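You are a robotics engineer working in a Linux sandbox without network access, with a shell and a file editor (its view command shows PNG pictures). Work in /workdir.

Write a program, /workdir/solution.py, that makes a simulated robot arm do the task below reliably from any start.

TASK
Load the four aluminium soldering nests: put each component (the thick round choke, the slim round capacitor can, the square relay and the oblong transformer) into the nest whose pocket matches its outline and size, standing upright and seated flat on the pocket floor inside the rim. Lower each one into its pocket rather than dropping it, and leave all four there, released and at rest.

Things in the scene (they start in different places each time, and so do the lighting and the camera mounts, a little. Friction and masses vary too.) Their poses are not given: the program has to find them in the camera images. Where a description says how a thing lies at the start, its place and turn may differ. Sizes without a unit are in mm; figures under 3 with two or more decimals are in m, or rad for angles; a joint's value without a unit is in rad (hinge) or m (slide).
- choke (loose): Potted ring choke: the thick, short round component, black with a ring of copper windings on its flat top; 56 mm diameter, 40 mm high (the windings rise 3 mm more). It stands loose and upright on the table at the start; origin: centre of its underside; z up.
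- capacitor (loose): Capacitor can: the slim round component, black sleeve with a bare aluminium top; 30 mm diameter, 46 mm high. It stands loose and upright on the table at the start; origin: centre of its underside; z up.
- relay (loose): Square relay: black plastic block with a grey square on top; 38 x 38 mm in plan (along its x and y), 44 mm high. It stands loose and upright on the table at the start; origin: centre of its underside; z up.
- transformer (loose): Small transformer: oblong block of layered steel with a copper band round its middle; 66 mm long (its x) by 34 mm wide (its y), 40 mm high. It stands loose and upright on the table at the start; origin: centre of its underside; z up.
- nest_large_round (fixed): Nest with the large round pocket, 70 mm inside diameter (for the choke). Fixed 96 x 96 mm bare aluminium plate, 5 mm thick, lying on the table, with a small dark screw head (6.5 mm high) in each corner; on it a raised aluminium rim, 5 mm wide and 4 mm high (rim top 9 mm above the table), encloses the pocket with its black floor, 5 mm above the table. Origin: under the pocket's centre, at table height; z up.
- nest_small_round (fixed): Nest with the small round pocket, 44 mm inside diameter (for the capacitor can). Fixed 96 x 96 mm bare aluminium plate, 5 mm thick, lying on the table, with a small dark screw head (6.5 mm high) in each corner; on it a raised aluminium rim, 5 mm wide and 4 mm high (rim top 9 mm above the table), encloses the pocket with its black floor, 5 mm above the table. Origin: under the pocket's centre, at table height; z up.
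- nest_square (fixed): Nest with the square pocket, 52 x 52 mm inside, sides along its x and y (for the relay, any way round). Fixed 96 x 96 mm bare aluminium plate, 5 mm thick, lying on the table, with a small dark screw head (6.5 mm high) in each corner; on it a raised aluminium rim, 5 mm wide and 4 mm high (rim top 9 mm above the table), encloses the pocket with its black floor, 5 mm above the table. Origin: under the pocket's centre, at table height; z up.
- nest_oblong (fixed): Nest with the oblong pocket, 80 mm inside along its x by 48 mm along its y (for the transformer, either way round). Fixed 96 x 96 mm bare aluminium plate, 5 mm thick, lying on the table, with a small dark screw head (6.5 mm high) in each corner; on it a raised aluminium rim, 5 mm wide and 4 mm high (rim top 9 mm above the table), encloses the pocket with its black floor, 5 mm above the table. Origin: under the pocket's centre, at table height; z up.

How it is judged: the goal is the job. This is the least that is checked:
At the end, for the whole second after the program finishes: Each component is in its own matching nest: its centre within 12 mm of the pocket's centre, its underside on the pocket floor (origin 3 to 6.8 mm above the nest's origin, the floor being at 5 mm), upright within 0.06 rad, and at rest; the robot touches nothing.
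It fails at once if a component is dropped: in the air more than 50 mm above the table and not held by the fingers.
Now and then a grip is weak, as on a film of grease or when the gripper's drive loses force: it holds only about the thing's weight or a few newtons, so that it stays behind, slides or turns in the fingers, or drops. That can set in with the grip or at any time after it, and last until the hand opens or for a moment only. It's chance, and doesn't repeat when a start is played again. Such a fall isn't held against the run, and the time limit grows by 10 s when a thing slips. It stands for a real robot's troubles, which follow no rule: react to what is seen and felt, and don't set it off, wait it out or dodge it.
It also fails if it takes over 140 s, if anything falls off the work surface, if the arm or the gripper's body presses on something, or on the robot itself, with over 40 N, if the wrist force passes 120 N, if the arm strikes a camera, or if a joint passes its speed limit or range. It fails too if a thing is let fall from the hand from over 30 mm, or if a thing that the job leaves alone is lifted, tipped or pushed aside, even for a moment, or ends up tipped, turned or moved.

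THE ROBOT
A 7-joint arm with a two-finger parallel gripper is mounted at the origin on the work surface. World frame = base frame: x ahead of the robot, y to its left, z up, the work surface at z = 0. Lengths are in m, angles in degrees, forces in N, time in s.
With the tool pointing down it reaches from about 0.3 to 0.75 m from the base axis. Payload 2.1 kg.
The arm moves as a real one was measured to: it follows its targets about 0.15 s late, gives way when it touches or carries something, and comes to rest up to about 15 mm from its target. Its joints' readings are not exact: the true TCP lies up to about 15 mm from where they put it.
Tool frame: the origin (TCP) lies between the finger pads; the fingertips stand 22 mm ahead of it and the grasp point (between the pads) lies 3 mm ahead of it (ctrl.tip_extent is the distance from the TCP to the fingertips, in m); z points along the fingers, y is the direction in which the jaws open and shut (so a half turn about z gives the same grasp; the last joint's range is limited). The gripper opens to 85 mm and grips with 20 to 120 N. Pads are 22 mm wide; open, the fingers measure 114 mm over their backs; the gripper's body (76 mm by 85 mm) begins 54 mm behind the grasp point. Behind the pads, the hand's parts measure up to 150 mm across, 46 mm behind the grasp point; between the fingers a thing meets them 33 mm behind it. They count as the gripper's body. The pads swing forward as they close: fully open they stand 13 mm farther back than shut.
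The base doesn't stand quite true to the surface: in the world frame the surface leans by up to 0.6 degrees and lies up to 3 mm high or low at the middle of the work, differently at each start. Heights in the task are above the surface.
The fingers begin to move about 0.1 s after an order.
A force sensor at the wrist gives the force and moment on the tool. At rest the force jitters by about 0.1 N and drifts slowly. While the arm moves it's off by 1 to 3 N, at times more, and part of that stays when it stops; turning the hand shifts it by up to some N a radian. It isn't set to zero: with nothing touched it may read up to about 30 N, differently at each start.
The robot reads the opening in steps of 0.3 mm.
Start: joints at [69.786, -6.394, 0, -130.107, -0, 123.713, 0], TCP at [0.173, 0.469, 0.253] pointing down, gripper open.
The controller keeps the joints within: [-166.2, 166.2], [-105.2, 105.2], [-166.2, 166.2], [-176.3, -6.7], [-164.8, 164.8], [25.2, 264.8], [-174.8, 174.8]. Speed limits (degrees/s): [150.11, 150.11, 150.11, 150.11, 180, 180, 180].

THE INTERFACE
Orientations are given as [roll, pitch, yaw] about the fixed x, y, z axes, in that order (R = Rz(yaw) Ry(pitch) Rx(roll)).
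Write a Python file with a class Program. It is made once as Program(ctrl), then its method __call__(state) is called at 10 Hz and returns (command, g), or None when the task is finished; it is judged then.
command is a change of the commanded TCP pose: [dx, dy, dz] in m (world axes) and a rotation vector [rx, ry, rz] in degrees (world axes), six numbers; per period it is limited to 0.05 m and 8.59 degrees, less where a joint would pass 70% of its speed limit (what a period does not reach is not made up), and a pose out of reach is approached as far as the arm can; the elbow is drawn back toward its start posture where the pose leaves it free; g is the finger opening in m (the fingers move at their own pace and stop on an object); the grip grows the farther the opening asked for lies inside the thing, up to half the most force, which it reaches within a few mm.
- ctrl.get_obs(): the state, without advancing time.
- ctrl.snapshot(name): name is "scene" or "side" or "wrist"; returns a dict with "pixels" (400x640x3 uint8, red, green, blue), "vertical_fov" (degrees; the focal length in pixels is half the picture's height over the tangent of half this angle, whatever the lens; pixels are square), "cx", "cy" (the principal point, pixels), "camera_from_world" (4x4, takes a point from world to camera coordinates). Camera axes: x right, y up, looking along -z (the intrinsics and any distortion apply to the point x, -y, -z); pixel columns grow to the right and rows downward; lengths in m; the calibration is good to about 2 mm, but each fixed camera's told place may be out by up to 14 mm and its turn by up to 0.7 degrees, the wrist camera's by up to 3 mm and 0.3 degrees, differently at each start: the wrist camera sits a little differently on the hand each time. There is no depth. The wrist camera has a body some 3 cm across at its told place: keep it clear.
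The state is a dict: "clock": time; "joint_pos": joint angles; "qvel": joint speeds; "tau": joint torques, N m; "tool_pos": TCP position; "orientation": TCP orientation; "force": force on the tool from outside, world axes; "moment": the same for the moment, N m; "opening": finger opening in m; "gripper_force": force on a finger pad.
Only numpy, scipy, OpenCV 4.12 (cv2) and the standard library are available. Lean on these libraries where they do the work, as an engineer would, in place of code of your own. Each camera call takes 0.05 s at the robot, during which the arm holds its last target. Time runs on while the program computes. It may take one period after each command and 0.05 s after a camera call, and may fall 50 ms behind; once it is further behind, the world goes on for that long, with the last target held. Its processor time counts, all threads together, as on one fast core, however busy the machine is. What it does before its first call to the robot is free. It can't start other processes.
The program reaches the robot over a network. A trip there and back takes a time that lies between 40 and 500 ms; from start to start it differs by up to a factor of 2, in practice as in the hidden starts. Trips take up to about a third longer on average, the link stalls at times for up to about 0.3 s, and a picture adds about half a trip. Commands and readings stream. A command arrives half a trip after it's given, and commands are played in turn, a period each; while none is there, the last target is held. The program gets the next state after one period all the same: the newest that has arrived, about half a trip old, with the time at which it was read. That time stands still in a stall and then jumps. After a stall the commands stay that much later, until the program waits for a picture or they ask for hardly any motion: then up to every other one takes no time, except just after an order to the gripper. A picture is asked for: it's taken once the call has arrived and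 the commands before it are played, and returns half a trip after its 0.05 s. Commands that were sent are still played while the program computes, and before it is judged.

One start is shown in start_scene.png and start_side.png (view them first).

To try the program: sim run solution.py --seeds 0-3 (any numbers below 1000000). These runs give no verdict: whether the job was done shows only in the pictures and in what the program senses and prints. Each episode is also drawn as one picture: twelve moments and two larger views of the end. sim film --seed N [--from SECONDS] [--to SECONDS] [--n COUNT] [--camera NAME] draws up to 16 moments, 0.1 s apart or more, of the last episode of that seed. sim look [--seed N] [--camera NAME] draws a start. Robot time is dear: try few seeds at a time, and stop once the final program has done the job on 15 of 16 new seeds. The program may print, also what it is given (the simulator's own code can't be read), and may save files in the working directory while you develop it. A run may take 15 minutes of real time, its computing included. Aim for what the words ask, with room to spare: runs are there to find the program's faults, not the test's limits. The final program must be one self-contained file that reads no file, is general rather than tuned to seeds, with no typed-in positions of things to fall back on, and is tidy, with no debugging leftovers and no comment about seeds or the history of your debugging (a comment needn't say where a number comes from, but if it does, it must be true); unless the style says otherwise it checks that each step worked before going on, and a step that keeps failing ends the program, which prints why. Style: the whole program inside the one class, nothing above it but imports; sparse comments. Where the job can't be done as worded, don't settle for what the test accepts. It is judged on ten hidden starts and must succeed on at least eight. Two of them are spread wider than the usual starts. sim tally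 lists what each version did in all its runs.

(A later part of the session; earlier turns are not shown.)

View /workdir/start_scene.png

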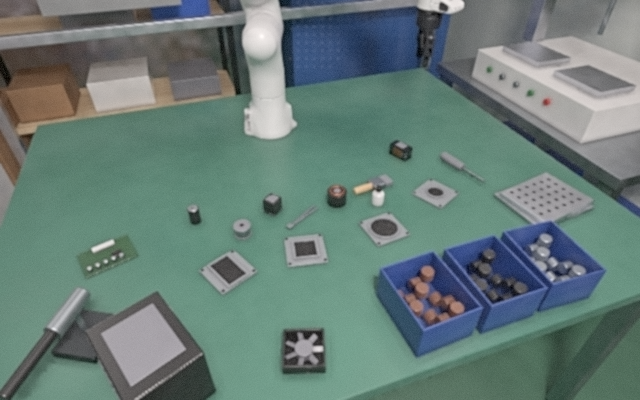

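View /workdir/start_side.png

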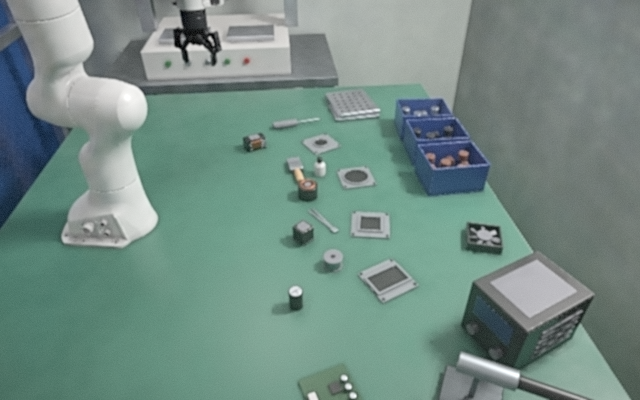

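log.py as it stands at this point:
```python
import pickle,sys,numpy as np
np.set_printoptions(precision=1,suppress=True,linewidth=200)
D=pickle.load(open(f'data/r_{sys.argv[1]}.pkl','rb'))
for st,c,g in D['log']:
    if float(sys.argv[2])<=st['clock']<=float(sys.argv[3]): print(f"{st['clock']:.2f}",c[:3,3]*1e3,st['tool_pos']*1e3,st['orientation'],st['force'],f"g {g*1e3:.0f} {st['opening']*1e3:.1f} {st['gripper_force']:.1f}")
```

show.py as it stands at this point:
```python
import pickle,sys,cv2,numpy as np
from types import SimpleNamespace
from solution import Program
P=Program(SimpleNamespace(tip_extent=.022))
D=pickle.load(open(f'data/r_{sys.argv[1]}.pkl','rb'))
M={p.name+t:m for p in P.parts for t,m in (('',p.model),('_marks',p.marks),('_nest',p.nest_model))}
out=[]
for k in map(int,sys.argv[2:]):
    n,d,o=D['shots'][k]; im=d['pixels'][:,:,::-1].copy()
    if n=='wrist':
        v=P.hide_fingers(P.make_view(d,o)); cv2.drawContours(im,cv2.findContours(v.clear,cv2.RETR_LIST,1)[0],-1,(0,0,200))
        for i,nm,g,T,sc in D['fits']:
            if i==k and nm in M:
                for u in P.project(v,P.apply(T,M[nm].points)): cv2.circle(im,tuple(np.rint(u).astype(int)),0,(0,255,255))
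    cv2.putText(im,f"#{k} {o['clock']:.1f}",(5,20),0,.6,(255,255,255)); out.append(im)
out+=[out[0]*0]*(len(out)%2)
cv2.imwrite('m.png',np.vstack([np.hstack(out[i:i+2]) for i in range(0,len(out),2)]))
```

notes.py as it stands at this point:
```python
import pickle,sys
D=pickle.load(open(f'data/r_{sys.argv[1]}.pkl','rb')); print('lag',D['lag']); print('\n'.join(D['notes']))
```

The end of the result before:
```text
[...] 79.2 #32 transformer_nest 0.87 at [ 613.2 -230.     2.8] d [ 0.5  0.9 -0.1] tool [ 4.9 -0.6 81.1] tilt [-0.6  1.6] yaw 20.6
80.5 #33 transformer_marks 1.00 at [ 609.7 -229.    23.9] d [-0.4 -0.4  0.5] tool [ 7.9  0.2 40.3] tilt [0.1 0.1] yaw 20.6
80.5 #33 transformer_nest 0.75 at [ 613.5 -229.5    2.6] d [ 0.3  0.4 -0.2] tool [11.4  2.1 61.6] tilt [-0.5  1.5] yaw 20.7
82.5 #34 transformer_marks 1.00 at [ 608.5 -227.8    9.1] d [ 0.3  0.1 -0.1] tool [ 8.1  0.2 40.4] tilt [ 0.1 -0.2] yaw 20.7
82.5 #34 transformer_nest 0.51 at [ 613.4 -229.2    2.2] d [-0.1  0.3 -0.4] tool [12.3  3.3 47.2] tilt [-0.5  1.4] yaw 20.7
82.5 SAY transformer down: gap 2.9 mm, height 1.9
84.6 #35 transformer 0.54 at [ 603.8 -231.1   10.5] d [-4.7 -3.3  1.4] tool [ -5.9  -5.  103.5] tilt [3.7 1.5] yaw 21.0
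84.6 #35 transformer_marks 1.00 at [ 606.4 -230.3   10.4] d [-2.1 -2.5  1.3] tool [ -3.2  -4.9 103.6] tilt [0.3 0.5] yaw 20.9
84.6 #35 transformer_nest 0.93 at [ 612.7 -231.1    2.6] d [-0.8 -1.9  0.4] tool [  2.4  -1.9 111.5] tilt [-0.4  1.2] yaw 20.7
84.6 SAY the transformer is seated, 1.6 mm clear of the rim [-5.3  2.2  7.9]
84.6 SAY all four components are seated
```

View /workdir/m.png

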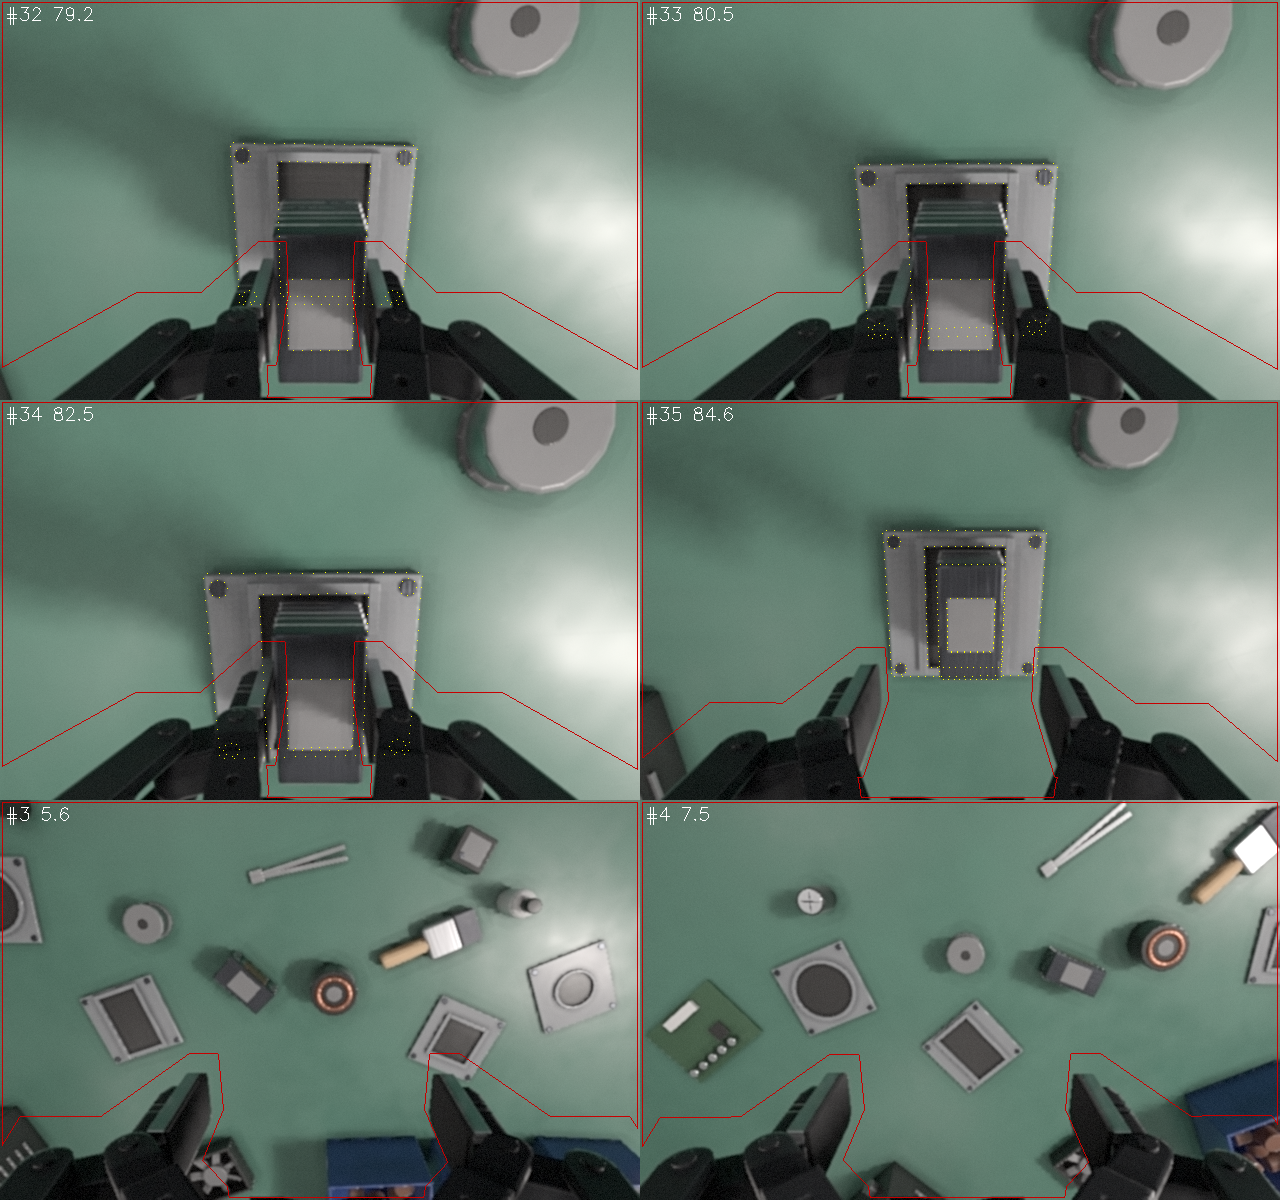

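```bash
cd /workdir; python3 log.py 2 72.5 83 | cut -c1-125; python3 show.py 2 30 31 29 35; for s in 3 5; do python3 notes.py $s | cut -c1-150; done
```

View /workdir/m.png

```text
72.89 [554.  -83.6  86.8] [556.8 -85.8  96.9] [-178.9   -0.    46.1] [-0.4 -1.6 -6.9] g 64 64.1 0.0
73.00 [554.  -83.6  86.8] [556.8 -85.8  96.9] [-178.9   -0.    46.1] [-0.3 -1.8 -6.9] g 64 64.1 0.0
73.10 [554.  -83.6  86.8] [556.5 -85.9  96.4] [-179.     0.    46.4] [ 0.5 -2.3 -6.3] g 64 64.1 0.0
73.20 [554.  -83.6  86.8] [554.4 -85.   92.6] [-179.3    0.    47.1] [-0.6 -2.2 -6. ] g 64 64.1 0.0
73.29 [554.  -83.6  86.8] [551.7 -83.1  87.7] [-179.5    0.1   47.6] [-1.1 -2.1 -7.4] g 64 64.1 0.0
73.39 [554.  -83.6  86.8] [551.2 -82.   85.7] [-179.7    0.1   47.8] [-0.4 -1.9 -7.2] g 64 64.1 0.0
73.48 [554.  -83.6  85. ] [551.8 -82.1  85.9] [-179.8   -0.    47.9] [-0.4 -2.2 -6.6] g 64 64.1 0.0
73.60 [554.  -83.5  80.2] [552.  -82.1  86. ] [-179.8   -0.    48. ] [-0.4 -1.9 -6.7] g 64 64.1 0.0
73.69 [554.  -83.5  73.4] [552.  -82.1  86. ] [-179.8   -0.    48. ] [-0.7 -1.9 -7. ] g 64 64.1 0.0
73.78 [554.  -83.4  65.6] [552.  -82.1  86. ] [-179.8   -0.    48. ] [-0.5 -1.8 -6.9] g 64 64.1 0.0
73.90 [554.  -83.3  57.9] [551.9 -82.1  85.3] [-179.8   -0.    48. ] [-0.3 -2.3 -6.2] g 64 64.1 0.0
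74.00 [553.9 -83.3  51.1] [551.3 -81.9  81.6] [-179.8   -0.1   48. ] [-0.1 -2.3 -5.8] g 64 64.1 0.0
74.10 [553.9 -83.2  46.3] [550.5 -81.6  74.4] [-179.8   -0.1   48. ] [-0.6 -2.3 -6.6] g 64 64.1 0.0
74.19 [553.9 -83.2  44.5] [550.1 -81.4  66.2] [-179.8   -0.1   48. ] [ 0.2 -2.  -7.4] g 64 64.1 0.0
74.29 [553.9 -83.2  44.5] [550.  -81.1  57.4] [-179.8   -0.1   48.1] [-0.6 -1.4 -7.1] g 64 64.1 0.0
74.38 [553.9 -83.2  44.5] [549.9 -80.8  50.5] [-179.8   -0.1   48.1] [ 0.2 -1.4 -7.7] g 64 64.1 0.0
74.50 [553.9 -83.2  44.5] [550.  -80.6  44.9] [-179.9   -0.2   48.2] [-1.  -1.8 -7.5] g 64 64.1 0.0
74.60 [553.9 -83.2  44.5] [550.2 -80.5  43.4] [-179.9   -0.2   48.2] [-0.3 -1.9 -7.3] g 64 64.1 0.0
74.69 [553.9 -83.2  44.5] [550.5 -80.5  43.5] [-180.    -0.3   48.2] [-0.5 -1.8 -6.7] g 22 64.1 0.0
74.80 [553.9 -83.2  44.5] [550.6 -80.5  43.6] [-180.    -0.3   48.2] [-0.2 -1.7 -7. ] g 22 64.1 0.0
74.88 [553.9 -83.2  44.5] [550.6 -80.6  43.6] [180.   -0.3  48.2] [-0.3 -1.6 -7. ] g 22 64.1 0.0
74.98 [553.9 -83.2  44.5] [550.6 -80.6  43.6] [180.   -0.3  48.2] [-0.4 -1.8 -7. ] g 22 58.3 0.0
75.09 [553.9 -83.2  44.5] [550.6 -80.6  43.6] [180.   -0.3  48.2] [-0.4 -1.7 -6.8] g 22 42.0 0.0
75.19 [553.9 -83.2  44.5] [551.5 -80.9  44.6] [179.8  -0.3  48.2] [ 0.5 -2.  -7.5] g 22 32.5 62.6
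75.30 [553.9 -83.2  51.2] [551.2 -80.9  44. ] [179.9  -0.3  48.2] [-2.2 -1.1 -0.5] g 22 32.9 64.1
75.38 [553.9 -83.2  68. ] [551.2 -80.8  44. ] [179.9  -0.3  48.2] [-0.6 -1.9 -7. ] g 22 32.9 63.1
75.49 [553.9 -83.2  89.8] [551.2 -80.8  44. ] [179.9  -0.3  48.2] [-0.9 -1.7 -6. ] g 22 32.9 63.1
75.60 [553.9 -83.2 111.6] [551.4 -80.9  44.1] [179.8  -0.3  48.2] [-0.7 -1.6 -8.6] g 22 32.5 62.8
75.70 [553.9 -83.2 128.4] [553.3 -81.1  46.7] [179.6  -0.4  48.2] [ -1.   -2.  -10.6] g 22 32.5 62.8
75.79 [553.9 -83.2 135.1] [558.8 -82.   57.3] [178.7  -0.9  48.3] [ -1.7  -2.3 -11.6] g 22 32.5 62.7
75.90 [557.5 -88.9 135.1] [563.7 -82.9  80.3] [178.1  -1.2  48.3] [ 0.5 -2.7 -9.6] g 22 32.5 62.8
76.00 [ 566.7 -104.3  135.1] [564.6 -83.4 106.3] [177.9  -1.3  48.3] [ 0.6 -1.7 -8.1] g 22 32.5 62.8
76.09 [ 579.  -127.   135.1] [563.  -83.3 126.2] [177.9  -1.2  48.4] [-0.  -0.8 -7. ] g 22 32.5 62.8
76.20 [ 592.  -154.1  135.1] [561.1 -84.2 137.7] [177.9  -1.1  48.3] [-0.8 -0.7 -6.7] g 22 32.5 62.8
76.30 [ 603.7 -182.4  135.1] [560.  -90.9 137.3] [177.9  -0.9  47.6] [-0.7 -0.3 -8. ] g 22 32.5 62.8
76.33 [ 612.8 -208.   135.1] [560.  -95.1 136.5] [178.   -0.9  47.1] [-1.3  0.3 -8.9] g 22 32.5 62.8
76.49 [ 618.6 -226.6  135.1] [ 572.8 -130.3  136.7] [177.6  -2.   42. ] [-1.7 -1.2 -9. ] g 22 32.5 62.7
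76.59 [ 620.7 -233.8  135.1] [ 584.2 -157.   137. ] [177.4  -2.8  38.3] [ 0.3 -4.7 -6.2] g 22 32.5 62.8
76.70 [ 620.7 -233.8  130. ] [ 593.  -174.3  134.6] [177.7  -3.5  34.7] [-1.7  0.1 -9.1] g 22 32.5 62.7
76.80 [ 620.7 -233.8  124.9] [ 602.3 -194.4  134.5] [177.8  -4.3  30.5] [-0.1 -1.2 -9.8] g 22 32.5 62.7
76.88 [ 620.7 -233.8  124.9] [ 608.8 -214.9  135. ] [177.9  -4.9  27.1] [-0.8 -2.2 -9. ] g 22 32.5 62.7
76.99 [ 620.7 -233.8  124.9] [ 614.  -235.7  134.2] [178.1  -5.4  23.9] [-0.4 -4.1 -8.6] g 22 32.5 62.7
77.10 [ 620.7 -233.8  124.9] [ 616.8 -241.9  130.6] [178.4  -5.5  22.4] [-0.7 -3.6 -8.4] g 22 32.5 62.7
77.19 [ 620.7 -233.8  124.9] [ 617.4 -238.4  125.4] [178.9  -5.3  22. ] [-0.2 -1.8 -8.7] g 22 32.5 62.7
77.29 [ 620.7 -233.8  124.9] [ 617.5 -234.4  121. ] [179.2  -5.1  21.9] [-0.5 -1.1 -9.2] g 22 32.5 62.7
77.40 [ 620.7 -233.8  124.9] [ 617.7 -233.8  120.3] [179.3  -5.1  21.8] [-0.8 -1.9 -8.9] g 22 32.5 62.7
77.49 [ 620.7 -233.8  124.9] [ 618.5 -234.5  121.2] [179.2  -5.2  21.7] [-0.3 -1.8 -8.7] g 22 32.5 62.7
77.59 [ 618.3 -233.7  119.2] [ 618.8 -234.9  121.7] [179.2  -5.2  21.7] [-0.4 -2.1 -8.7] g 22 32.5 62.7
78.01 [ 613.1 -233.6  106.6] [ 619.1 -234.   121.6] [179.4  -5.4  21.5] [-0.6 -1.9 -9. ] g 22 32.5 62.7
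78.10 [ 607.8 -233.4   94. ] [ 619.1 -234.1  121.6] [179.5  -5.5  21.5] [-0.5 -2.1 -9. ] g 22 32.5 62.7
78.16 [ 605.5 -233.3   88.2] [ 619.1 -234.   121.4] [179.5  -5.4  21.5] [-0.6 -2.1 -8.1] g 22 32.5 62.7
78.31 [ 605.5 -233.3   88.2] [ 616.6 -233.2  114.5] [179.7  -4.8  21.4] [-1.  -1.1 -6.9] g 22 32.5 62.8
78.39 [ 605.5 -233.3   88.2] [ 612.5 -232.8  104.1] [180.   -3.6  21.5] [-0.1 -2.  -9.1] g 22 32.5 62.8
78.51 [ 605.5 -233.3   88.2] [ 606.4 -232.    88. ] [-179.6   -2.    21.5] [ -0.5  -1.5 -10.3] g 22 32.5 62.7
78.61 [ 605.5 -233.3   88.2] [ 603.7 -231.4   80.8] [-179.5   -1.2   21.6] [ -0.5  -1.9 -10.3] g 22 32.5 62.7
78.71 [ 605.5 -233.3   88.2] [ 604.5 -232.    81.3] [-179.7   -1.2   21.6] [-0.4 -2.2 -8.8] g 22 32.5 62.7
78.80 [ 605.5 -233.3   88.2] [ 606.4 -232.9   83.1] [-179.9   -1.3   21.6] [-0.2 -1.6 -8.2] g 22 32.5 62.7
78.91 [ 605.5 -233.3   88.2] [ 607.1 -233.2   83.8] [-180.    -1.3   21.6] [-0.5 -1.8 -8.6] g 22 32.5 62.7
79.00 [ 605.  -233.3   82.8] [ 607.1 -233.2   83.8] [180.   -1.3  21.6] [-0.4 -1.9 -8.5] g 22 32.5 62.7
79.33 [ 604.1 -233.3   72.6] [ 607.2 -232.8   83.7] [179.9  -1.2  21.7] [-0.5 -2.  -8.7] g 22 32.5 62.7
79.42 [ 603.7 -233.3   67.1] [ 607.2 -232.8   83.7] [179.9  -1.2  21.7] [-0.5 -1.7 -8.8] g 22 32.5 62.7
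79.52 [ 603.7 -233.3   67.1] [ 607.1 -232.9   83.5] [179.9  -1.2  21.6] [-0.6 -1.7 -8.5] g 22 32.5 62.7
79.63 [ 603.7 -233.3   67.1] [ 605.5 -232.5   79.3] [-180.    -0.8   21.3] [-0.2 -2.1 -8.2] g 22 32.5 62.8
79.73 [ 603.7 -233.3   67.1] [ 602.2 -231.5   70.7] [-179.6   -0.1   21. ] [-0.2 -1.6 -8.2] g 22 32.5 62.8
79.83 [ 603.7 -233.3   67.1] [ 599.5 -230.7   63.4] [-179.3    0.5   20.8] [-0.7 -1.7 -9.9] g 22 32.5 62.8
79.93 [ 603.7 -233.3   67.1] [ 599.9 -231.    61.9] [-179.3    0.6   20.7] [-1.  -2.2 -9.5] g 22 32.5 62.8
80.03 [ 603.7 -233.3   67.1] [ 601.5 -231.6   63.3] [-179.5    0.5   20.7] [-0.4 -1.9 -8.8] g 22 32.5 62.8
80.12 [ 603.7 -233.3   67.1] [ 602.5 -231.9   64.2] [-179.6    0.4   20.7] [-0.5 -1.8 -8.8] g 22 32.5 62.8
80.22 [ 603.8 -233.4   66.4] [ 602.6 -231.9   64.3] [-179.6    0.4   20.7] [-0.7 -1.9 -8.9] g 22 32.5 62.8
80.62 [ 604.1 -233.4   64.4] [ 602.7 -231.7   64.3] [-179.7    0.5   20.7] [-0.5 -1.9 -8.7] g 22 32.5 62.8
80.72 [ 604.5 -233.5   61.6] [ 602.7 -231.7   64.3] [-179.7    0.5   20.7] [-0.6 -2.  -9. ] g 22 32.5 62.8
80.84 [ 605.1 -233.5   58.2] [ 602.7 -231.7   64.3] [-179.7    0.5   20.7] [-0.5 -2.  -8.7] g 22 32.5 62.7
80.93 [ 605.6 -233.6   54.7] [ 602.6 -231.6   64.1] [-179.7    0.5   20.7] [-0.4 -2.  -8.7] g 22 32.5 62.8
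81.04 [ 606.2 -233.7   51.3] [ 602.1 -231.3   62.7] [-179.6    0.6   20.7] [-0.7 -2.2 -8.5] g 22 32.5 62.8
81.12 [ 606.6 -233.7   48.5] [ 601.2 -230.9   60.4] [-179.5    0.8   20.7] [ 0.  -2.4 -8.2] g 22 32.5 62.8
81.24 [ 606.9 -233.8   46.5] [ 599.5 -230.2   56.1] [-179.2    1.    20.7] [-0.6 -2.2 -7.8] g 22 32.5 62.8
81.33 [ 607.  -233.8   45.8] [ 599.  -230.    52.8] [-179.1    1.1   20.7] [-0.6 -1.7 -8.4] g 22 32.5 62.8
81.42 [ 607.  -233.8   45.8] [ 599.8 -230.    51.3] [-179.2    1.1   20.7] [-0.2 -1.8 -7.9] g 22 32.5 62.8
81.53 [ 607.  -233.8   45.8] [ 600.9 -230.4   49.8] [-179.3    0.9   20.8] [ 0.1 -1.7 -7.3] g 22 32.9 62.9
81.62 [ 607.  -233.8   45.8] [ 601.3 -230.6   49.6] [-179.3    0.9   20.8] [-0.9 -1.3 -4.5] g 22 32.9 63.5
81.73 [ 607.  -233.8   45.8] [ 601.5 -230.7   49.6] [-179.3    0.8   20.8] [-1.1 -1.7 -4.6] g 22 32.9 63.3
81.84 [ 607.  -233.8   45.8] [ 601.5 -230.7   49.6] [-179.3    0.8   20.8] [-1.2 -1.9 -4.7] g 22 32.9 63.3
81.92 [ 607.  -233.8   45.8] [ 601.5 -230.7   49.6] [-179.3    0.8   20.8] [-1.2 -1.8 -4.4] g 22 32.9 63.3
82.03 [ 607.  -233.8   45.8] [ 601.5 -230.7   49.6] [-179.3    0.8   20.8] [-1.3 -1.8 -4.3] g 22 32.9 63.3
82.13 [ 607.  -233.8   45.8] [ 601.5 -230.7   49.6] [-179.3    0.8   20.8] [-1.2 -1.9 -4.2] g 22 32.9 63.3
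82.24 [ 607.  -233.8   45.8] [ 601.5 -230.7   49.6] [-179.3    0.8   20.8] [-1.3 -1.9 -4.5] g 64 32.9 63.3
82.64 [ 607.  -233.8   45.8] [ 601.5 -230.7   49.6] [-179.3    0.8   20.8] [-1.4 -1.8 -4.4] g 64 32.9 63.3
82.72 [ 607.  -233.8   45.8] [ 601.5 -230.7   49.6] [-179.3    0.8   20.8] [-1.4 -1.7 -4.3] g 64 32.9 63.3
82.83 [ 607.  -233.8   45.8] [ 601.3 -230.6   48.9] [-179.3    0.9   20.8] [-0.6 -1.9 -6.7] g 64 42.4 0.0
82.93 [ 607.  -233.8   45.8] [ 601.2 -230.5   47.3] [-179.3    0.9   20.8] [-0.9 -1.7 -7.1] g 64 57.0 0.0
lag 0.19330999999999998
30.4 #16 capacitor 0.61 at [ 348.6 -344.3    1.3] d [ 3.4  9.4 -3.2] tool [ -0.7 -11.8 100.3] tilt [0.7 0.2] yaw -24.6
38.5 #17 capacitor_marks 1.00 at [701.5 167.4  89.5] d [ 3.4  0.8 -2.8] tool [ 4.9 -0.  39.2] tilt [-2.7 -0.7] yaw 33.8
38.5 #17 capacitor_nest 0.95 at [684.7 166.7   6.1] d [-1.3  1.8  1.6] tool [-12.9  -3.6 122.3] tilt [-0.9  2.5] yaw 95.5
39.7 #18 capacitor_marks 1.00 at [683.9 165.3  47. ] d [-0.6 -0.6  0.5] tool [ 4.2  0.4 38.7] tilt [-0.8  0.2] yaw 33.7
39.7 #18 capacitor_nest 0.96 at [684.  168.6   5.9] d [-0.7  1.8 -0.2] tool [ 5.5 -3.  79.8] tilt [-0.9  2.4] yaw 95.6
40.7 #19 capacitor_marks 1.00 at [682.4 168.1  26.2] d [-0.1 -0.  -0. ] tool [ 4.1  0.4 38.7] tilt [-1.4 -0.3] yaw 34.3
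40.7 #19 capacitor_nest 0.95 at [683.7 169.4   5.8] d [-0.3  0.8 -0.1] tool [ 5.7 -0.6 59.2] tilt [-0.9  2.4] yaw 95.6
42.3 #20 capacitor_marks 1.00 at [681.5 169.   11. ] d [-0.4  0.1  0.1] tool [ 3.7  0.2 38.6] tilt [-1.  -0.3] yaw 34.3
42.3 #20 capacitor_nest 0.39 at [683.4 169.9   5.5] d [-0.3  0.5 -0.3] tool [ 5.8 -0.2 44.1] tilt [-0.9  2.3] yaw 95.6
42.3 SAY capacitor down: gap 4.8 mm, height 0.2
44.4 #21 capacitor 0.31 at [680.3 166.6  12.1] d [-1.2 -2.5  1.1] tool [ -7.9   1.9 106.1] tilt [-0.2  0.2] yaw 34.3
44.4 #21 capacitor_marks 1.00 at [680.3 166.6  12.1] d [-1.2 -2.5  1.1] tool [ -7.9   1.9 106.1] tilt [-0.2  0.2] yaw 34.3
44.4 #21 capacitor_nest 0.74 at [684.4 167.6   6.4] d [ 0.7 -1.8  0.6] tool [ -3.8   1.9 111.9] tilt [-1.7  2.6] yaw 95.4
44.4 SAY the capacitor is seated, 2.8 mm clear of the rim [-2.9  3.1  5.8]
46.9 #22 choke 0.57 at [507.4 115.4   3.6] d [ 5.8  7.8 -0.9] tool [10.  -7.4 98.1] tilt [-3.5 -3. ] yaw 48.5
53.0 #23 choke_marks 1.00 at [676.2 -75.8  90.7] d [-0.9  0.2 -0.3] tool [ 0.6 -0.1 32.1] tilt [-4.4  0.2] yaw 30.1
53.0 #23 choke_nest 1.00 at [665.  -69.1   4.8] d [-0.5  4.6  0.3] tool [-12.4  -6.4 117.7] tilt [-0.5  1.6] yaw 27.8
54.2 #24 choke_marks 1.00 at [663.8 -68.7  43.5] d [ 0.3  0.  -0.3] tool [ 0.9 -0.2 32.4] tilt [-3.2 -0.5] yaw 30.3
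54.2 #24 choke_nest 0.99 at [665.2 -67.3   4.7] d [ 0.1  1.8 -0.1] tool [ 2.6 -1.7 71.1] tilt [-0.5  1.6] yaw 28.0
55.2 #25 choke_marks 1.00 at [664.  -66.6  25.4] d [-0.1 -0.   0.1] tool [ 0.8 -0.2 32.2] tilt [-4.  -0.4] yaw 30.5
55.2 #25 choke_nest 0.97 at [665.2 -66.5   5.1] d [-0.   0.8  0.4] tool [ 1.9 -0.3 52.5] tilt [-0.5  1.5] yaw 28.1
56.8 #26 choke_marks 1.00 at [663.2 -66.1  10. ] d [-0.1  0.   0.2] tool [ 0.6 -0.2 32. ] tilt [-3.7 -0. ] yaw 30.2
56.8 #26 choke_nest 0.46 at [665.1 -66.    4.5] d [-0.   0.5 -0.7] tool [ 2.5 -0.5 37.6] tilt [-0.6  1.6] yaw 28.2
56.8 SAY choke down: gap 5.2 mm, height 0.5
58.9 #27 choke 0.36 at [660.  -67.4  12.5] d [-3.2 -1.4  2.6] tool [-12.5   2.2 105.6] tilt [-0.8 -1.3] yaw 29.6
58.9 #27 choke_marks 1.00 at [659.8 -67.4  12.7] d [-3.4 -1.3  2.8] tool [-12.7   2.2 105.4] tilt [-0.7 -1.4] yaw 30.1
58.9 #27 choke_nest 0.33 at [665.2 -68.8   4.8] d [ 0.1 -2.9  0.3] tool [ -7.3   3.1 113.5] tilt [-1.4  1.4] yaw 27.8
58.9 SAY the choke is seated, 2.2 mm clear of the rim [-4.5  1.6  8.1]
63.2 #28 relay 0.63 at [357.9 331.   -3. ] d [-1.5  8.8 -7.5] tool [  3.8 -10.2 104.8] tilt [-2.5 -0. ] yaw 101.7
69.0 #29 relay_marks 0.94 at [589.6 361.8  89.9] d [ 0.1 -1.5 -2. ] tool [ 1.   1.5 37.3] tilt [-7.1  0.4] yaw 101.5
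69.0 #29 relay_nest 0.88 at [571.9 365.3   4.6] d [-2.3  3.1  0.1] tool [-18.   -6.3 122.1] tilt [-0.5  2.1] yaw 102.6
70.3 #30 relay_marks 0.97 at [576.4 364.1  46.6] d [-0.2  0.1  0. ] tool [ 0.8  1.4 37.3] tilt [-2.   1.7] yaw 101.7
70.3 #30 relay_nest 0.99 at [571.5 366.2   4.3] d [-0.4  0.9 -0.3] tool [-1.1 -2.4 79.7] tilt [-0.5  2.1] yaw 102.6
71.5 #31 relay_marks 1.00 at [570.1 365.3  23.9] d [-0.2  0.2  0.1] tool [ 0.7  1.1 37.3] tilt [0.1 1.2] yaw 102.6
71.5 #31 relay_nest 0.94 at [571.2 366.7   4. ] d [-0.3  0.5 -0.3] tool [ 3.8 -0.1 56.9] tilt [-0.5  2.1] yaw 102.6
73.1 #32 relay_marks 1.00 at [569.8 369.    8.7] d [ 0.5  0.2 -0.2] tool [ 1.2  1.1 37.4] tilt [-3.  -0.7] yaw 102.8
73.1 #32 relay_nest 0.59 at [570.4 367.5   4.3] d [-0.7  0.8  0.2] tool [ 1.7  2.7 41.8] tilt [-0.5  2.1] yaw 102.5
73.1 SAY relay down: gap 5.5 mm, height -0.6
75.1 #33 relay 0.33 at [569.9 367.3   6.9] d [ 0.1 -1.7 -1.8] tool [ -0.1   6.1 111.4] tilt [-0.9  0.3] yaw 103.5
75.1 #33 relay_marks 0.97 at [569.8 367.3   6.9] d [ 0.1 -1.7 -1.8] tool [ -0.1   6.1 111.4] tilt [-0.9  0.3] yaw 103.5
75.1 #33 relay_nest 0.56 at [572.  365.5   4.6] d [ 1.6 -2.   0.3] tool [  1.6   8.3 113.6] tilt [-1.6  2.3] yaw 102.4
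75.1 SAY the relay is seated, 5.3 mm clear of the rim [0.4 1.4 2.4]
79.7 #34 transformer 1.00 at [ 442.8 -175.6   -0.7] d [-0.   8.1 -5.2] tool [ -8.5  -6.5 102.3] tilt [0.5 1.8] yaw 97.4
83.0 SAY trying the transformer again: it stayed behind
89.7 #36 transformer 1.00 at [ 454.7 -176.5   -0.7] d [ 0.8  4.  -2.5] tool [-2.1 -4.1 99.3] tilt [0.3 2.1] yaw 97.2
96.5 #37 transformer_marks 1.00 at [ 564.5 -326.2   90.7] d [-1.8 -0.4 -0.8] tool [-1.8 -0.4 36.6] tilt [-1.9 -1.9] yaw -156.2
96.5 #37 transformer_nest 0.97 at [ 557.7 -327.9    2.8] d [ 2.4  5.2 -1.7] tool [-10.2  -1.7 124.4] tilt [-0.5  2.2] yaw 25.4
97.7 #38 transformer_marks 0.97 at [ 555.8 -325.    41.8] d [0.  0.4 0.2] tool [-1.7 -0.7 36.5] tilt [-0.4 -2.9] yaw -155.4
97.7 #38 transformer_nest 0.78 at [ 558.2 -326.3    2.6] d [ 0.5  1.6 -0.2] tool [ 0.   2.3 75.6] tilt [-0.5  2.2] yaw 25.5
98.7 #39 transformer_marks 1.00 at [ 558.1 -325.8   23. ] d [ 0.2 -0.2 -0.2] tool [-1.6 -0.4 36.7] tilt [-1.3 -1.9] yaw -154.6
98.7 #39 transformer_nest 0.77 at [ 558.5 -325.4    2.7] d [0.3 0.8 0. ] tool [-1.2 -0.6 57. ] tilt [-0.5  2.2] yaw 25.6
100.3 #40 transformer_marks 1.00 at [ 557.8 -325.4    8.9] d [-0.1 -0.  -0. ] tool [-1.7 -0.5 36.7] tilt [-0.8 -1.5] yaw -154.3
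100.3 #40 transformer_nest 0.54 at [ 558.5 -325.     2.8] d [0.1 0.4 0.1] tool [-0.9 -0.6 42.9] tilt [-0.5  2.2] yaw 25.7
100.3 SAY transformer down: gap 6.1 mm, height 1.2
102.3 #41 transformer 0.51 at [ 555.7 -328.6    8.4] d [-2.1 -3.1 -0.5] tool [ -7.4  -7.9 109.6] tilt [0.4 0.6] yaw -155.0
102.3 #41 transformer_marks 1.00 at [ 556.4 -328.5    8.8] d [-1.4 -3.1 -0.2] tool [ -6.7  -7.6 109.3] tilt [-0.7  0.5] yaw -155.0
102.3 #41 transformer_nest 0.49 at [ 557.8 -327.3    3. ] d [-0.8 -2.3  0.2] tool [ -5.   -8.3 115.1] tilt [-0.6  1.8] yaw 25.3
102.3 SAY the transformer is seated, 4.7 mm clear of the rim [-2.2 -1.5  5.8]
102.3 SAY all four components are seated
lag 0.18169000000000002
30.8 #16 transformer 0.94 at [ 481.3 -333.6   -2.3] d [ 2.   7.8 -3.5] tool [  0.2 -10.1  99.8] tilt [ 0.7 -0.2] yaw 145.5
37.9 #17 transformer_marks 1.00 at [664.6 125.3  84.6] d [ 2.1 -0.2 -2.2] tool [ 4.   0.1 37.9] tilt [-2.8  1. ] yaw 176.9
37.9 #17 transformer_nest 1.00 at [649.9 132.    2.9] d [-1.3  4.2  1.7] tool [-12.1  -5.9 119.4] tilt [-0.9  1. ] yaw 176.9
39.1 #18 transformer_marks 1.00 at [648.4 130.1  41. ] d [ 0.  -0.5 -0. ] tool [ 4.   0.6 37.9] tilt [-1.3  1.6] yaw 177.2
39.1 #18 transformer_nest 0.83 at [649.6 133.7   3.4] d [-0.4  1.7  0.5] tool [ 5.5 -3.4 75.4] tilt [-0.9  1. ] yaw 177.1
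40.1 #19 transformer_marks 1.00 at [648.6 133.5  24. ] d [ 0.1  0.1 -0. ] tool [ 4.2  0.5 38. ] tilt [-2.3  1.2] yaw 176.7
40.1 #19 transformer_nest 0.78 at [649.4 134.5   3.5] d [-0.2  0.7  0. ] tool [ 5.  -0.5 58.5] tilt [-0.8  1. ] yaw 177.1
41.7 #20 transformer_marks 1.00 at [648.1 134.5   8.6] d [-0.5  0.2  0.3] tool [ 3.6  0.3 37.6] tilt [-2.  1.] yaw 176.7
41.7 #20 transformer_nest 0.51 at [649.1 134.9   3.4] d [-0.3  0.5 -0.1] tool [ 4.6 -0.2 42.9] tilt [-0.8  1. ] yaw 177.1
41.7 SAY transformer down: gap 6.0 mm, height 0.2
43.8 #21 transformer 0.55 at [644.8 133.2   9. ] d [-3.3 -1.4  0.4] tool [ -9.5   3.8 106.1] tilt [ 1.9 -0. ] yaw 176.7
43.8 #21 transformer_marks 1.00 at [647.2 133.2   9.5] d [-0.9 -1.4  0.9] tool [ -7.    3.7 105.7] tilt [-1.4 -0.1] yaw 176.9
43.8 #21 transformer_nest 0.49 at [649.7 132.8   3.8] d [ 0.6 -2.2  0.4] tool [ -4.7   3.9 111.5] tilt [-0.8  0.7] yaw 177.0
43.8 SAY the transformer is seated, 4.1 mm clear of the rim [2.8 0.4 5.8]
46.1 #22 capacitor 0.59 at [544.   33.2   1.8] d [-0.5  8.2  0.5] tool [  2.5 -12.3  96.5] tilt [0.3 0.7] yaw 24.2
51.8 #23 capacitor_marks 1.00 at [661.1 305.6  89.1] d [-0.1  0.5 -0.4] tool [ 1.4 -0.5 37. ] tilt [-1.  -0.9] yaw 46.8
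51.8 #23 capacitor_nest 0.98 at [649.  301.5   4.8] d [-0.6  3.5  3.6] tool [-13.1  -1.  121. ] tilt [-1.4  1. ] yaw 21.6
53.0 #24 capacitor_marks 1.00 at [648.9 300.2  45.4] d [ 0.4 -0.5 -0.3] tool [ 1.6  0.2 37.3] tilt [0.3 0.7] yaw 47.0
53.0 #24 capacitor_nest 1.00 at [648.2 302.9   5.4] d [-0.8  1.4  0.5] tool [ 2.5 -2.6 77.3] tilt [-1.4  1. ] yaw 21.8
54.0 #25 capacitor_marks 1.00 at [647.1 302.4  25.2] d [-0.1  0.1  0. ] tool [ 1.5  0.1 37.2] tilt [-0.1  0.1] yaw 46.8
54.0 #25 capacitor_nest 1.00 at [647.8 303.7   5.4] d [-0.4  0.8  0.1] tool [ 2.7 -0.8 57. ] tilt [-1.4  0.9] yaw 21.9
55.9 #26 capacitor_marks 1.00 at [646.2 303.1  11.8] d [-0.3 -0.   0.1] tool [ 1.2 -0.1 37.2] tilt [0.2 0.2] yaw 46.4
55.9 #26 capacitor_nest 0.73 at [647.5 304.    5.4] d [-0.3  0.4 -0. ] tool [ 2.8 -0.3 43.6] tilt [-1.4  0.9] yaw 21.8
55.9 SAY capacitor down: gap 5.4 mm, height 1.4
58.0 #27 capacitor 0.28 at [647.1 300.9  11.4] d [ 0.9 -2.2 -0.4] tool [ -8.3   1.9 103.4] tilt [-0.1  1.3] yaw 47.1
58.0 #27 capacitor_marks 1.00 at [647.1 300.9  11.4] d [ 0.9 -2.2 -0.4] tool [ -8.3   1.9 103.4] tilt [-0.1  1.3] yaw 47.1
58.0 #27 capacitor_nest 1.00 at [648.6 302.1   5.6] d [ 1.1 -2.   0.2] tool [ -6.6   1.5 109.3] tilt [-1.2  0.6] yaw 21.7
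58.0 SAY the capacitor is seated, 6.1 mm clear of the rim [-0.8 -0.5  5.8]
60.3 #28 choke 0.67 at [512.5 347.1   3.2] d [ 4.5 13.4  2. ] tool [13.5 -6.7 94.7] tilt [-0.3 -0.9] yaw 1.1
67.7 #29 choke_marks 1.00 at [ 491.6 -240.4   88.7] d [ 0.1 -0.7 -0. ] tool [ 2.2  0.6 31.6] tilt [-0.2  1.5] yaw -58.0
67.7 #29 choke_nest 1.00 at [ 486.  -227.4   -0.3] d [ 1.8  7.1 -1.6] tool [ -7.1  -9.5 120.7] tilt [0.1 0.9] yaw -12.4
68.9 #30 choke_marks 1.00 at [ 482.6 -228.1   38.6] d [ 0.1 -0.4 -0.4] tool [ 2.4  0.9 32. ] tilt [-0.3  1.8] yaw -57.2
68.9 #30 choke_nest 1.00 at [ 487.  -225.6   -0.3] d [1.  1.8 0. ] tool [ 6.  -3.4 70.8] tilt [0.1 0.9] yaw -12.3
70.1 #31 choke_marks 1.00 at [ 486.4 -224.6   20.5] d [0.  0.6 0. ] tool [ 2.2  0.3 31.9] tilt [-1.3  1.3] yaw -58.2
70.1 #31 choke_nest 1.00 at [ 487.4 -225.1   -0.5] d [ 0.4  0.5 -0.2] tool [ 3.3  0.4 52.9] tilt [0.1 0.9] yaw -12.3
72.2 #32 choke_marks 1.00 at [ 486.8 -223.4    3.5] d [0.1 0.1 0. ] tool [ 2.2  0.2 31.9] tilt [-1.4  1. ] yaw -58.9
72.2 #32 choke_nest 0.49 at [ 487.4 -224.6   -0.7] d [ 0.   0.5 -0.2] tool [ 3.3  1.1 36.1] tilt [0.1 0.9] yaw -12.3
72.2 SAY choke down: gap 5.7 mm, height -0.8
74.3 #33 choke 0.36 at [ 485.3 -226.3    3.2] d [-1.4 -2.9 -0.3] tool [ -8.6   6.8 112.3] tilt [-1.   2.6] yaw -61.5
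74.3 #33 choke_marks 1.00 at [ 484.9 -226.2    3.3] d [-1.9 -2.8 -0.3] tool [ -9.    7.  112.2] tilt [-0.4  2.5] yaw -60.2
74.3 #33 choke_nest 0.46 at [ 486.6 -226.9   -0.3] d [-0.9 -2.3  0.4] tool [ -7.3   6.9 115.7] tilt [0.1 0.5] yaw -12.4
74.3 SAY the choke is seated, 4.1 mm clear of the rim [-2.4  1.5  3.5]
77.2 #34 relay 0.89 at [447.9 -43.1  -3.6] d [ 4.6  9.7 -4.8] tool [ 10.2  -3.2 102.5] tilt [-2.  -0.6] yaw 23.7
82.9 #35 relay_marks 1.00 at [ 662.6 -119.7   90.1] d [ 0.9 -0.4  1.4] tool [ 2.3 -0.  34.1] tilt [-2.3  1.4] yaw -24.9
82.9 #35 relay_nest 1.00 at [ 650.7 -106.7    0.9] d [ 0.9  4.8 -0.4] tool [-15.9  -6.9 123. ] tilt [0.2 0.9] yaw 63.0
84.1 #36 relay_marks 1.00 at [ 648.8 -108.4   42.6] d [-0.2  0.1  0.1] tool [ 2.1  0.  34. ] tilt [-0.3  0.9] yaw -25.8
84.1 #36 relay_nest 1.00 at [ 651.  -105.     1.2] d [0.3 1.7 0.3] tool [ 3.1 -4.3 75.4] tilt [0.2 0.9] yaw 63.1
85.1 #37 relay_marks 1.00 at [ 650.  -104.2   19.7] d [0.2 0.4 0.1] tool [ 2.1 -0.3 33.9] tilt [-1.4  0.5] yaw -26.6
85.1 #37 relay_nest 0.94 at [ 651.2 -104.1    1.2] d [0.2 0.9 0.1] tool [ 3.1 -1.1 52.4] tilt [0.2 0.9] yaw 63.2
86.7 #38 relay_marks 1.00 at [ 649.4 -103.6    5.9] d [-0.  -0.3 -0.1] tool [ 2.2 -0.  34. ] tilt [-1.2  0.9] yaw -27.2
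86.7 #38 relay_nest 0.61 at [ 651.1 -103.5    1. ] d [-0.1  0.6 -0.2] tool [ 3.7 -1.  38.9] tilt [0.3 0.9] yaw 63.1
86.7 SAY relay down: gap 5.4 mm, height -0.2
88.8 #39 relay 0.30 at [ 656.6 -109.1    4.4] d [ 7.3 -5.5 -1.5] tool [  2.5   6.5 110.7] tilt [-0.3 -0.1] yaw -26.4
88.8 #39 relay_marks 1.00 at [ 648.4 -105.5    4.8] d [-0.9 -1.8 -1.1] tool [ -6.5   7.  110.1] tilt [-0.9  0.8] yaw -26.7
88.8 #39 relay_nest 0.59 at [ 651.  -106.1    1.4] d [-0.1 -2.6  0.3] tool [ -3.9   6.5 113.6] tilt [-0.3  0.9] yaw 63.0
88.8 SAY the relay is seated, 4.0 mm clear of the rim [-0.9  3.   3.5]
88.8 SAY all four components are seated
```

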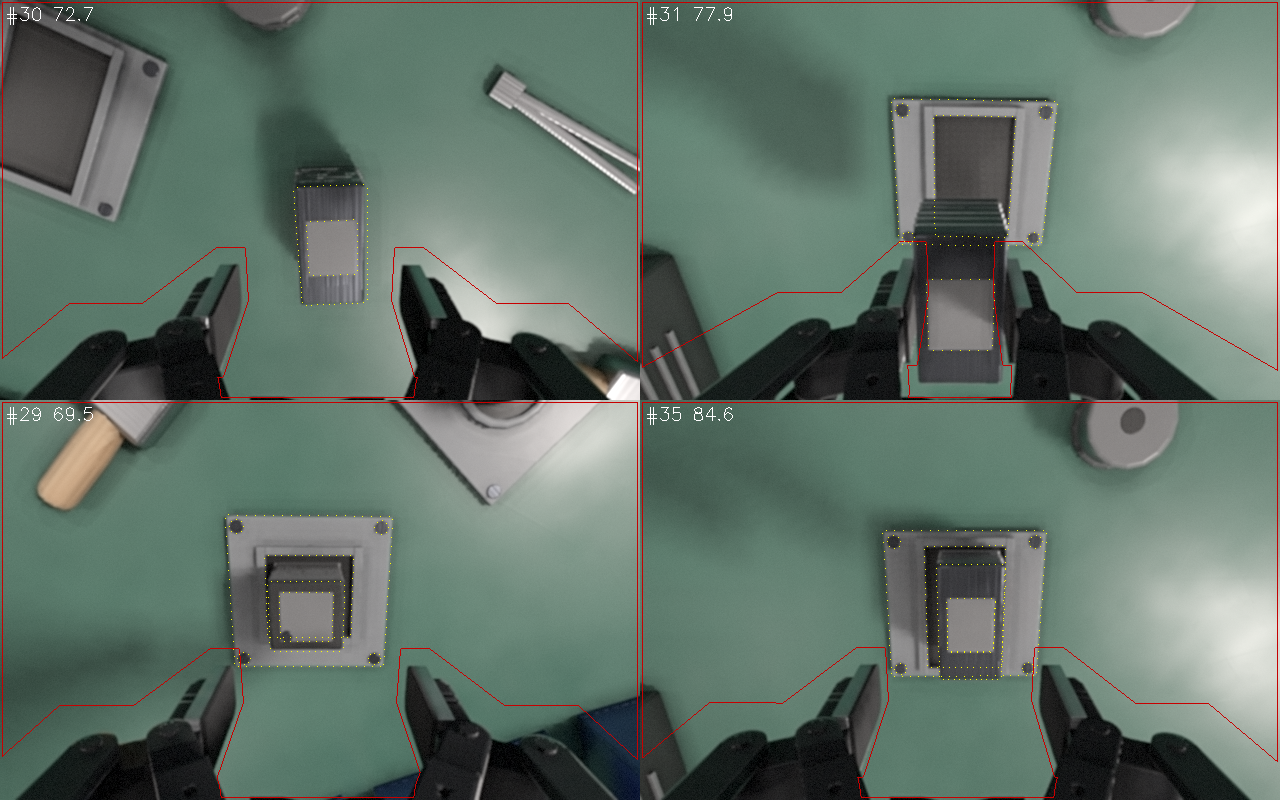

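```bash
cd /workdir; python3 - <<'E'
import pickle,cv2,numpy as np
np.set_printoptions(precision=3,suppress=True)
S=pickle.load(open('data/p0.pkl','rb'))[0][2:]+pickle.load(open('data/r_1.pkl','rb'))['shots']
for n,d,o in S:
    g=cv2.erode(d['pixels'][...,0],np.ones((5,5))); g=cv2.GaussianBlur(cv2.medianBlur(g,61).astype('f4'),(0,0),8); _,mx,_,(u,v)=cv2.minMaxLoc(g)
    T=np.linalg.inv(d['camera_from_world']); r=T[:3,:3]@[(u-d['cx'])/384.7,-(v-d['cy'])/384.7,-1]; r/=-r[2]
    if 3<u<636 and 3<v<396: print(int(mx),int(np.median(g)),(u,v),'hit',(T[:3,3]+r*T[2,3])[:2],'slope',r[:2])
E
```

```text
154 86 (477, 94) hit [0.015 0.462] slope [-0.348  0.175]
121 92 (388, 318) hit [ 0.675 -0.228] slope [0.724 0.166]
154 86 (477, 94) hit [0.015 0.462] slope [-0.348  0.175]
112 89 (130, 258) hit [ 0.691 -0.237] slope [ 0.546 -0.538]
167 93 (584, 116) hit [0.225 0.257] slope [-0.602  0.319]
131 95 (309, 292) hit [0.72  0.119] slope [0.622 0.146]
129 96 (386, 197) hit [0.603 0.14 ] slope [0.237 0.267]
131 97 (392, 201) hit [0.602 0.14 ] slope [0.261 0.278]
134 98 (401, 208) hit [0.6  0.14] slope [0.276 0.31 ]
128 92 (374, 172) hit [0.61 0.14] slope [0.225 0.213]
165 95 (520, 83) hit [ 0.657 -0.258] slope [0.456 0.196]
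162 96 (561, 134) hit [ 0.661 -0.259] slope [0.601 0.176]
162 97 (582, 137) hit [ 0.662 -0.259] slope [0.666 0.185]
161 97 (607, 136) hit [ 0.659 -0.256] slope [0.721 0.212]
155 92 (509, 103) hit [ 0.657 -0.258] slope [0.476 0.149]
100 92 (519, 212) hit [ 0.598 -0.132] slope [0.644 0.057]
143 95 (257, 159) hit [ 0.655 -0.262] slope [ 0.172 -0.234]
137 94 (245, 208) hit [ 0.655 -0.262] slope [ 0.252 -0.313]
134 94 (235, 219) hit [ 0.655 -0.262] slope [ 0.285 -0.359]
134 93 (303, 175) hit [ 0.639 -0.217] slope [ 0.231 -0.134]
```

```bash
cd /workdir; python3 - <<'E'
import pickle,cv2,numpy as np
np.set_printoptions(precision=3,suppress=True)
for seed in (2,3,4,5,6):
  A=[];b=[]
  for n,d,o in pickle.load(open(f'data/r_{seed}.pkl','rb'))['shots']:
    im=d['pixels'].astype('f4'); g=cv2.GaussianBlur(cv2.medianBlur(d['pixels'][...,0].copy(),41).astype('f4'),(0,0),8); _,mx,_,(u,v)=cv2.minMaxLoc(g)
    T=np.linalg.inv(d['camera_from_world']); r=T[:3,:3]@[(u-d['cx'])/384.7,-(v-d['cy'])/384.7,-1]; r/=-r[2]
    if 3<u<636 and 3<v<396 and mx>185: print(seed,int(mx),int(np.median(g)),(u,v),'hit',(T[:3,3]+r*T[2,3])[:2],'slope',r[:2])
E
python3 notes.py 2 | grep -E '#[0-9]+ [a-z]+ |_nest' | awk '!s[$3]++' | cut -c1-70
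```

```text
2 213 91 (580, 151) hit [0.519 0.324] slope [0.2   0.698]
2 236 95 (617, 50) hit [0.502 0.155] slope [0.237 0.688]
2 254 98 (544, 325) hit [0.5   0.174] slope [0.012 0.979]
2 204 91 (479, 262) hit [0.547 0.427] slope [0.219 0.632]
2 207 92 (471, 250) hit [0.538 0.409] slope [0.202 0.607]
2 211 94 (475, 252) hit [0.534 0.403] slope [0.204 0.622]
2 192 91 (468, 243) hit [0.551 0.437] slope [0.213 0.601]
2 203 101 (615, 66) hit [0.397 0.338] slope [0.259 0.653]
2 224 99 (609, 23) hit [0.603 0.355] slope [0.145 0.661]
2 220 99 (613, 37) hit [0.604 0.341] slope [0.18  0.679]
2 216 98 (598, 45) hit [0.6   0.326] slope [0.181 0.644]
2 233 100 (620, 212) hit [ 0.566 -0.041] slope [0.13  0.948]
2 236 103 (611, 231) hit [ 0.555 -0.073] slope [0.114 0.923]
2 241 104 (622, 245) hit [ 0.554 -0.078] slope [0.124 0.964]
2 223 95 (613, 241) hit [ 0.569 -0.041] slope [0.135 0.927]
3 193 89 (132, 292) hit [0.422 0.538] slope [0.741 0.378]
3 194 88 (384, 302) hit [0.643 0.381] slope [0.539 0.462]
3 218 89 (505, 254) hit [0.663 0.257] slope [0.508 0.552]
3 212 91 (556, 148) hit [0.59  0.068] slope [0.425 0.504]
3 225 93 (573, 211) hit [0.597 0.194] slope [0.49  0.567]
3 196 90 (343, 327) hit [0.578 0.43 ] slope [0.581 0.451]
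3 193 90 (225, 311) hit [0.491 0.511] slope [0.629 0.406]
3 255 81 (356, 331) hit [0.696 0.564] slope [0.573 0.569]
3 243 96 (594, 297) hit [0.731 0.545] slope [0.47  0.934]
3 213 96 (575, 186) hit [0.717 0.168] slope [0.441 0.59 ]
3 215 95 (455, 264) hit [0.729 0.273] slope [0.443 0.491]
3 227 97 (465, 284) hit [0.703 0.26 ] slope [0.467 0.528]
3 232 100 (467, 292) hit [0.696 0.255] slope [0.499 0.56 ]
3 235 104 (465, 290) hit [0.687 0.246] slope [0.495 0.551]
3 210 89 (453, 257) hit [0.709 0.269] slope [0.431 0.491]
3 201 101 (511, 301) hit [0.537 0.243] slope [0.503 0.663]
3 236 107 (571, 211) hit [0.705 0.089] slope [0.445 0.629]
3 238 106 (564, 227) hit [0.679 0.065] slope [0.461 0.627]
3 242 105 (563, 223) hit [0.669 0.055] slope [0.465 0.632]
3 247 105 (570, 225) hit [0.663 0.049] slope [0.474 0.644]
3 215 97 (565, 208) hit [0.697 0.094] slope [0.452 0.633]
3 254 88 (531, 313) hit [0.652 0.537] slope [0.585 0.762]
3 204 111 (444, 300) hit [0.589 0.439] slope [0.429 0.446]
3 216 112 (441, 297) hit [0.582 0.435] slope [0.481 0.481]
3 216 92 (596, 339) hit [0.631 0.601] slope [0.551 1.032]
3 242 95 (594, 171) hit [0.589 0.074] slope [0.535 0.585]
3 229 104 (499, 307) hit [ 0.594 -0.166] slope [0.411 0.77 ]
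3 224 110 (490, 305) hit [ 0.565 -0.207] slope [0.381 0.76 ]
3 223 110 (507, 315) hit [ 0.559 -0.212] slope [0.386 0.811]
3 219 108 (506, 314) hit [ 0.552 -0.224] slope [0.374 0.796]
3 216 100 (498, 311) hit [ 0.585 -0.182] slope [0.389 0.741]
5 191 84 (389, 224) hit [0.131 0.559] slope [-0.037  0.434]
5 194 89 (458, 164) hit [0.247 0.512] slope [-0.102  0.442]
5 209 92 (525, 93) hit [0.319 0.401] slope [-0.155  0.504]
5 219 94 (559, 59) hit [0.295 0.335] slope [-0.147  0.539]
5 202 90 (503, 147) hit [0.254 0.443] slope [-0.107  0.478]
5 192 86 (430, 205) hit [0.17  0.527] slope [-0.051  0.441]
5 199 91 (492, 115) hit [0.352 0.504] slope [-0.163  0.44 ]
5 227 99 (562, 23) hit [0.412 0.353] slope [-0.21   0.523]
5 227 97 (560, 45) hit [0.515 0.397] slope [-0.291  0.516]
5 217 98 (565, 85) hit [0.528 0.382] slope [-0.244  0.551]
5 213 98 (573, 81) hit [0.529 0.375] slope [-0.249  0.572]
5 209 98 (579, 87) hit [0.533 0.373] slope [-0.239  0.595]
5 221 93 (574, 43) hit [0.509 0.397] slope [-0.291  0.53 ]
5 207 96 (524, 107) hit [0.392 0.398] slope [-0.222  0.474]
5 230 98 (603, 117) hit [0.329 0.079] slope [-0.183  0.722]
24.2 #12 choke 0.70 at [566.5  30.8   1. ] d [13.8 17.1  0.9] tool [25
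31.4 #13 choke_nest 0.97 at [ 463.5 -374.     0.7] d [1.1 4.9 0.6] too
40.1 #18 capacitor 0.56 at [ 365.3 -320.4    0.8] d [3.5 7.  0.7] tool
48.3 #19 capacitor_nest 0.93 at [571.8 333.6   5.9] d [-0.9  1.4  5.8]
57.3 #24 relay 0.79 at [410.4 167.2   0.7] d [-1.5  5.   0.6] tool [-1
62.8 #25 relay_nest 1.00 at [642.7 187.3   4.9] d [-0.6  1.   4.8] too
72.7 #30 transformer 0.73 at [552.2 -80.3   7.5] d [-6.8  7.4  7.4] to
77.9 #31 transformer_nest 1.00 at [ 612.7 -230.9    2.9] d [0.7 6.1 2.
```

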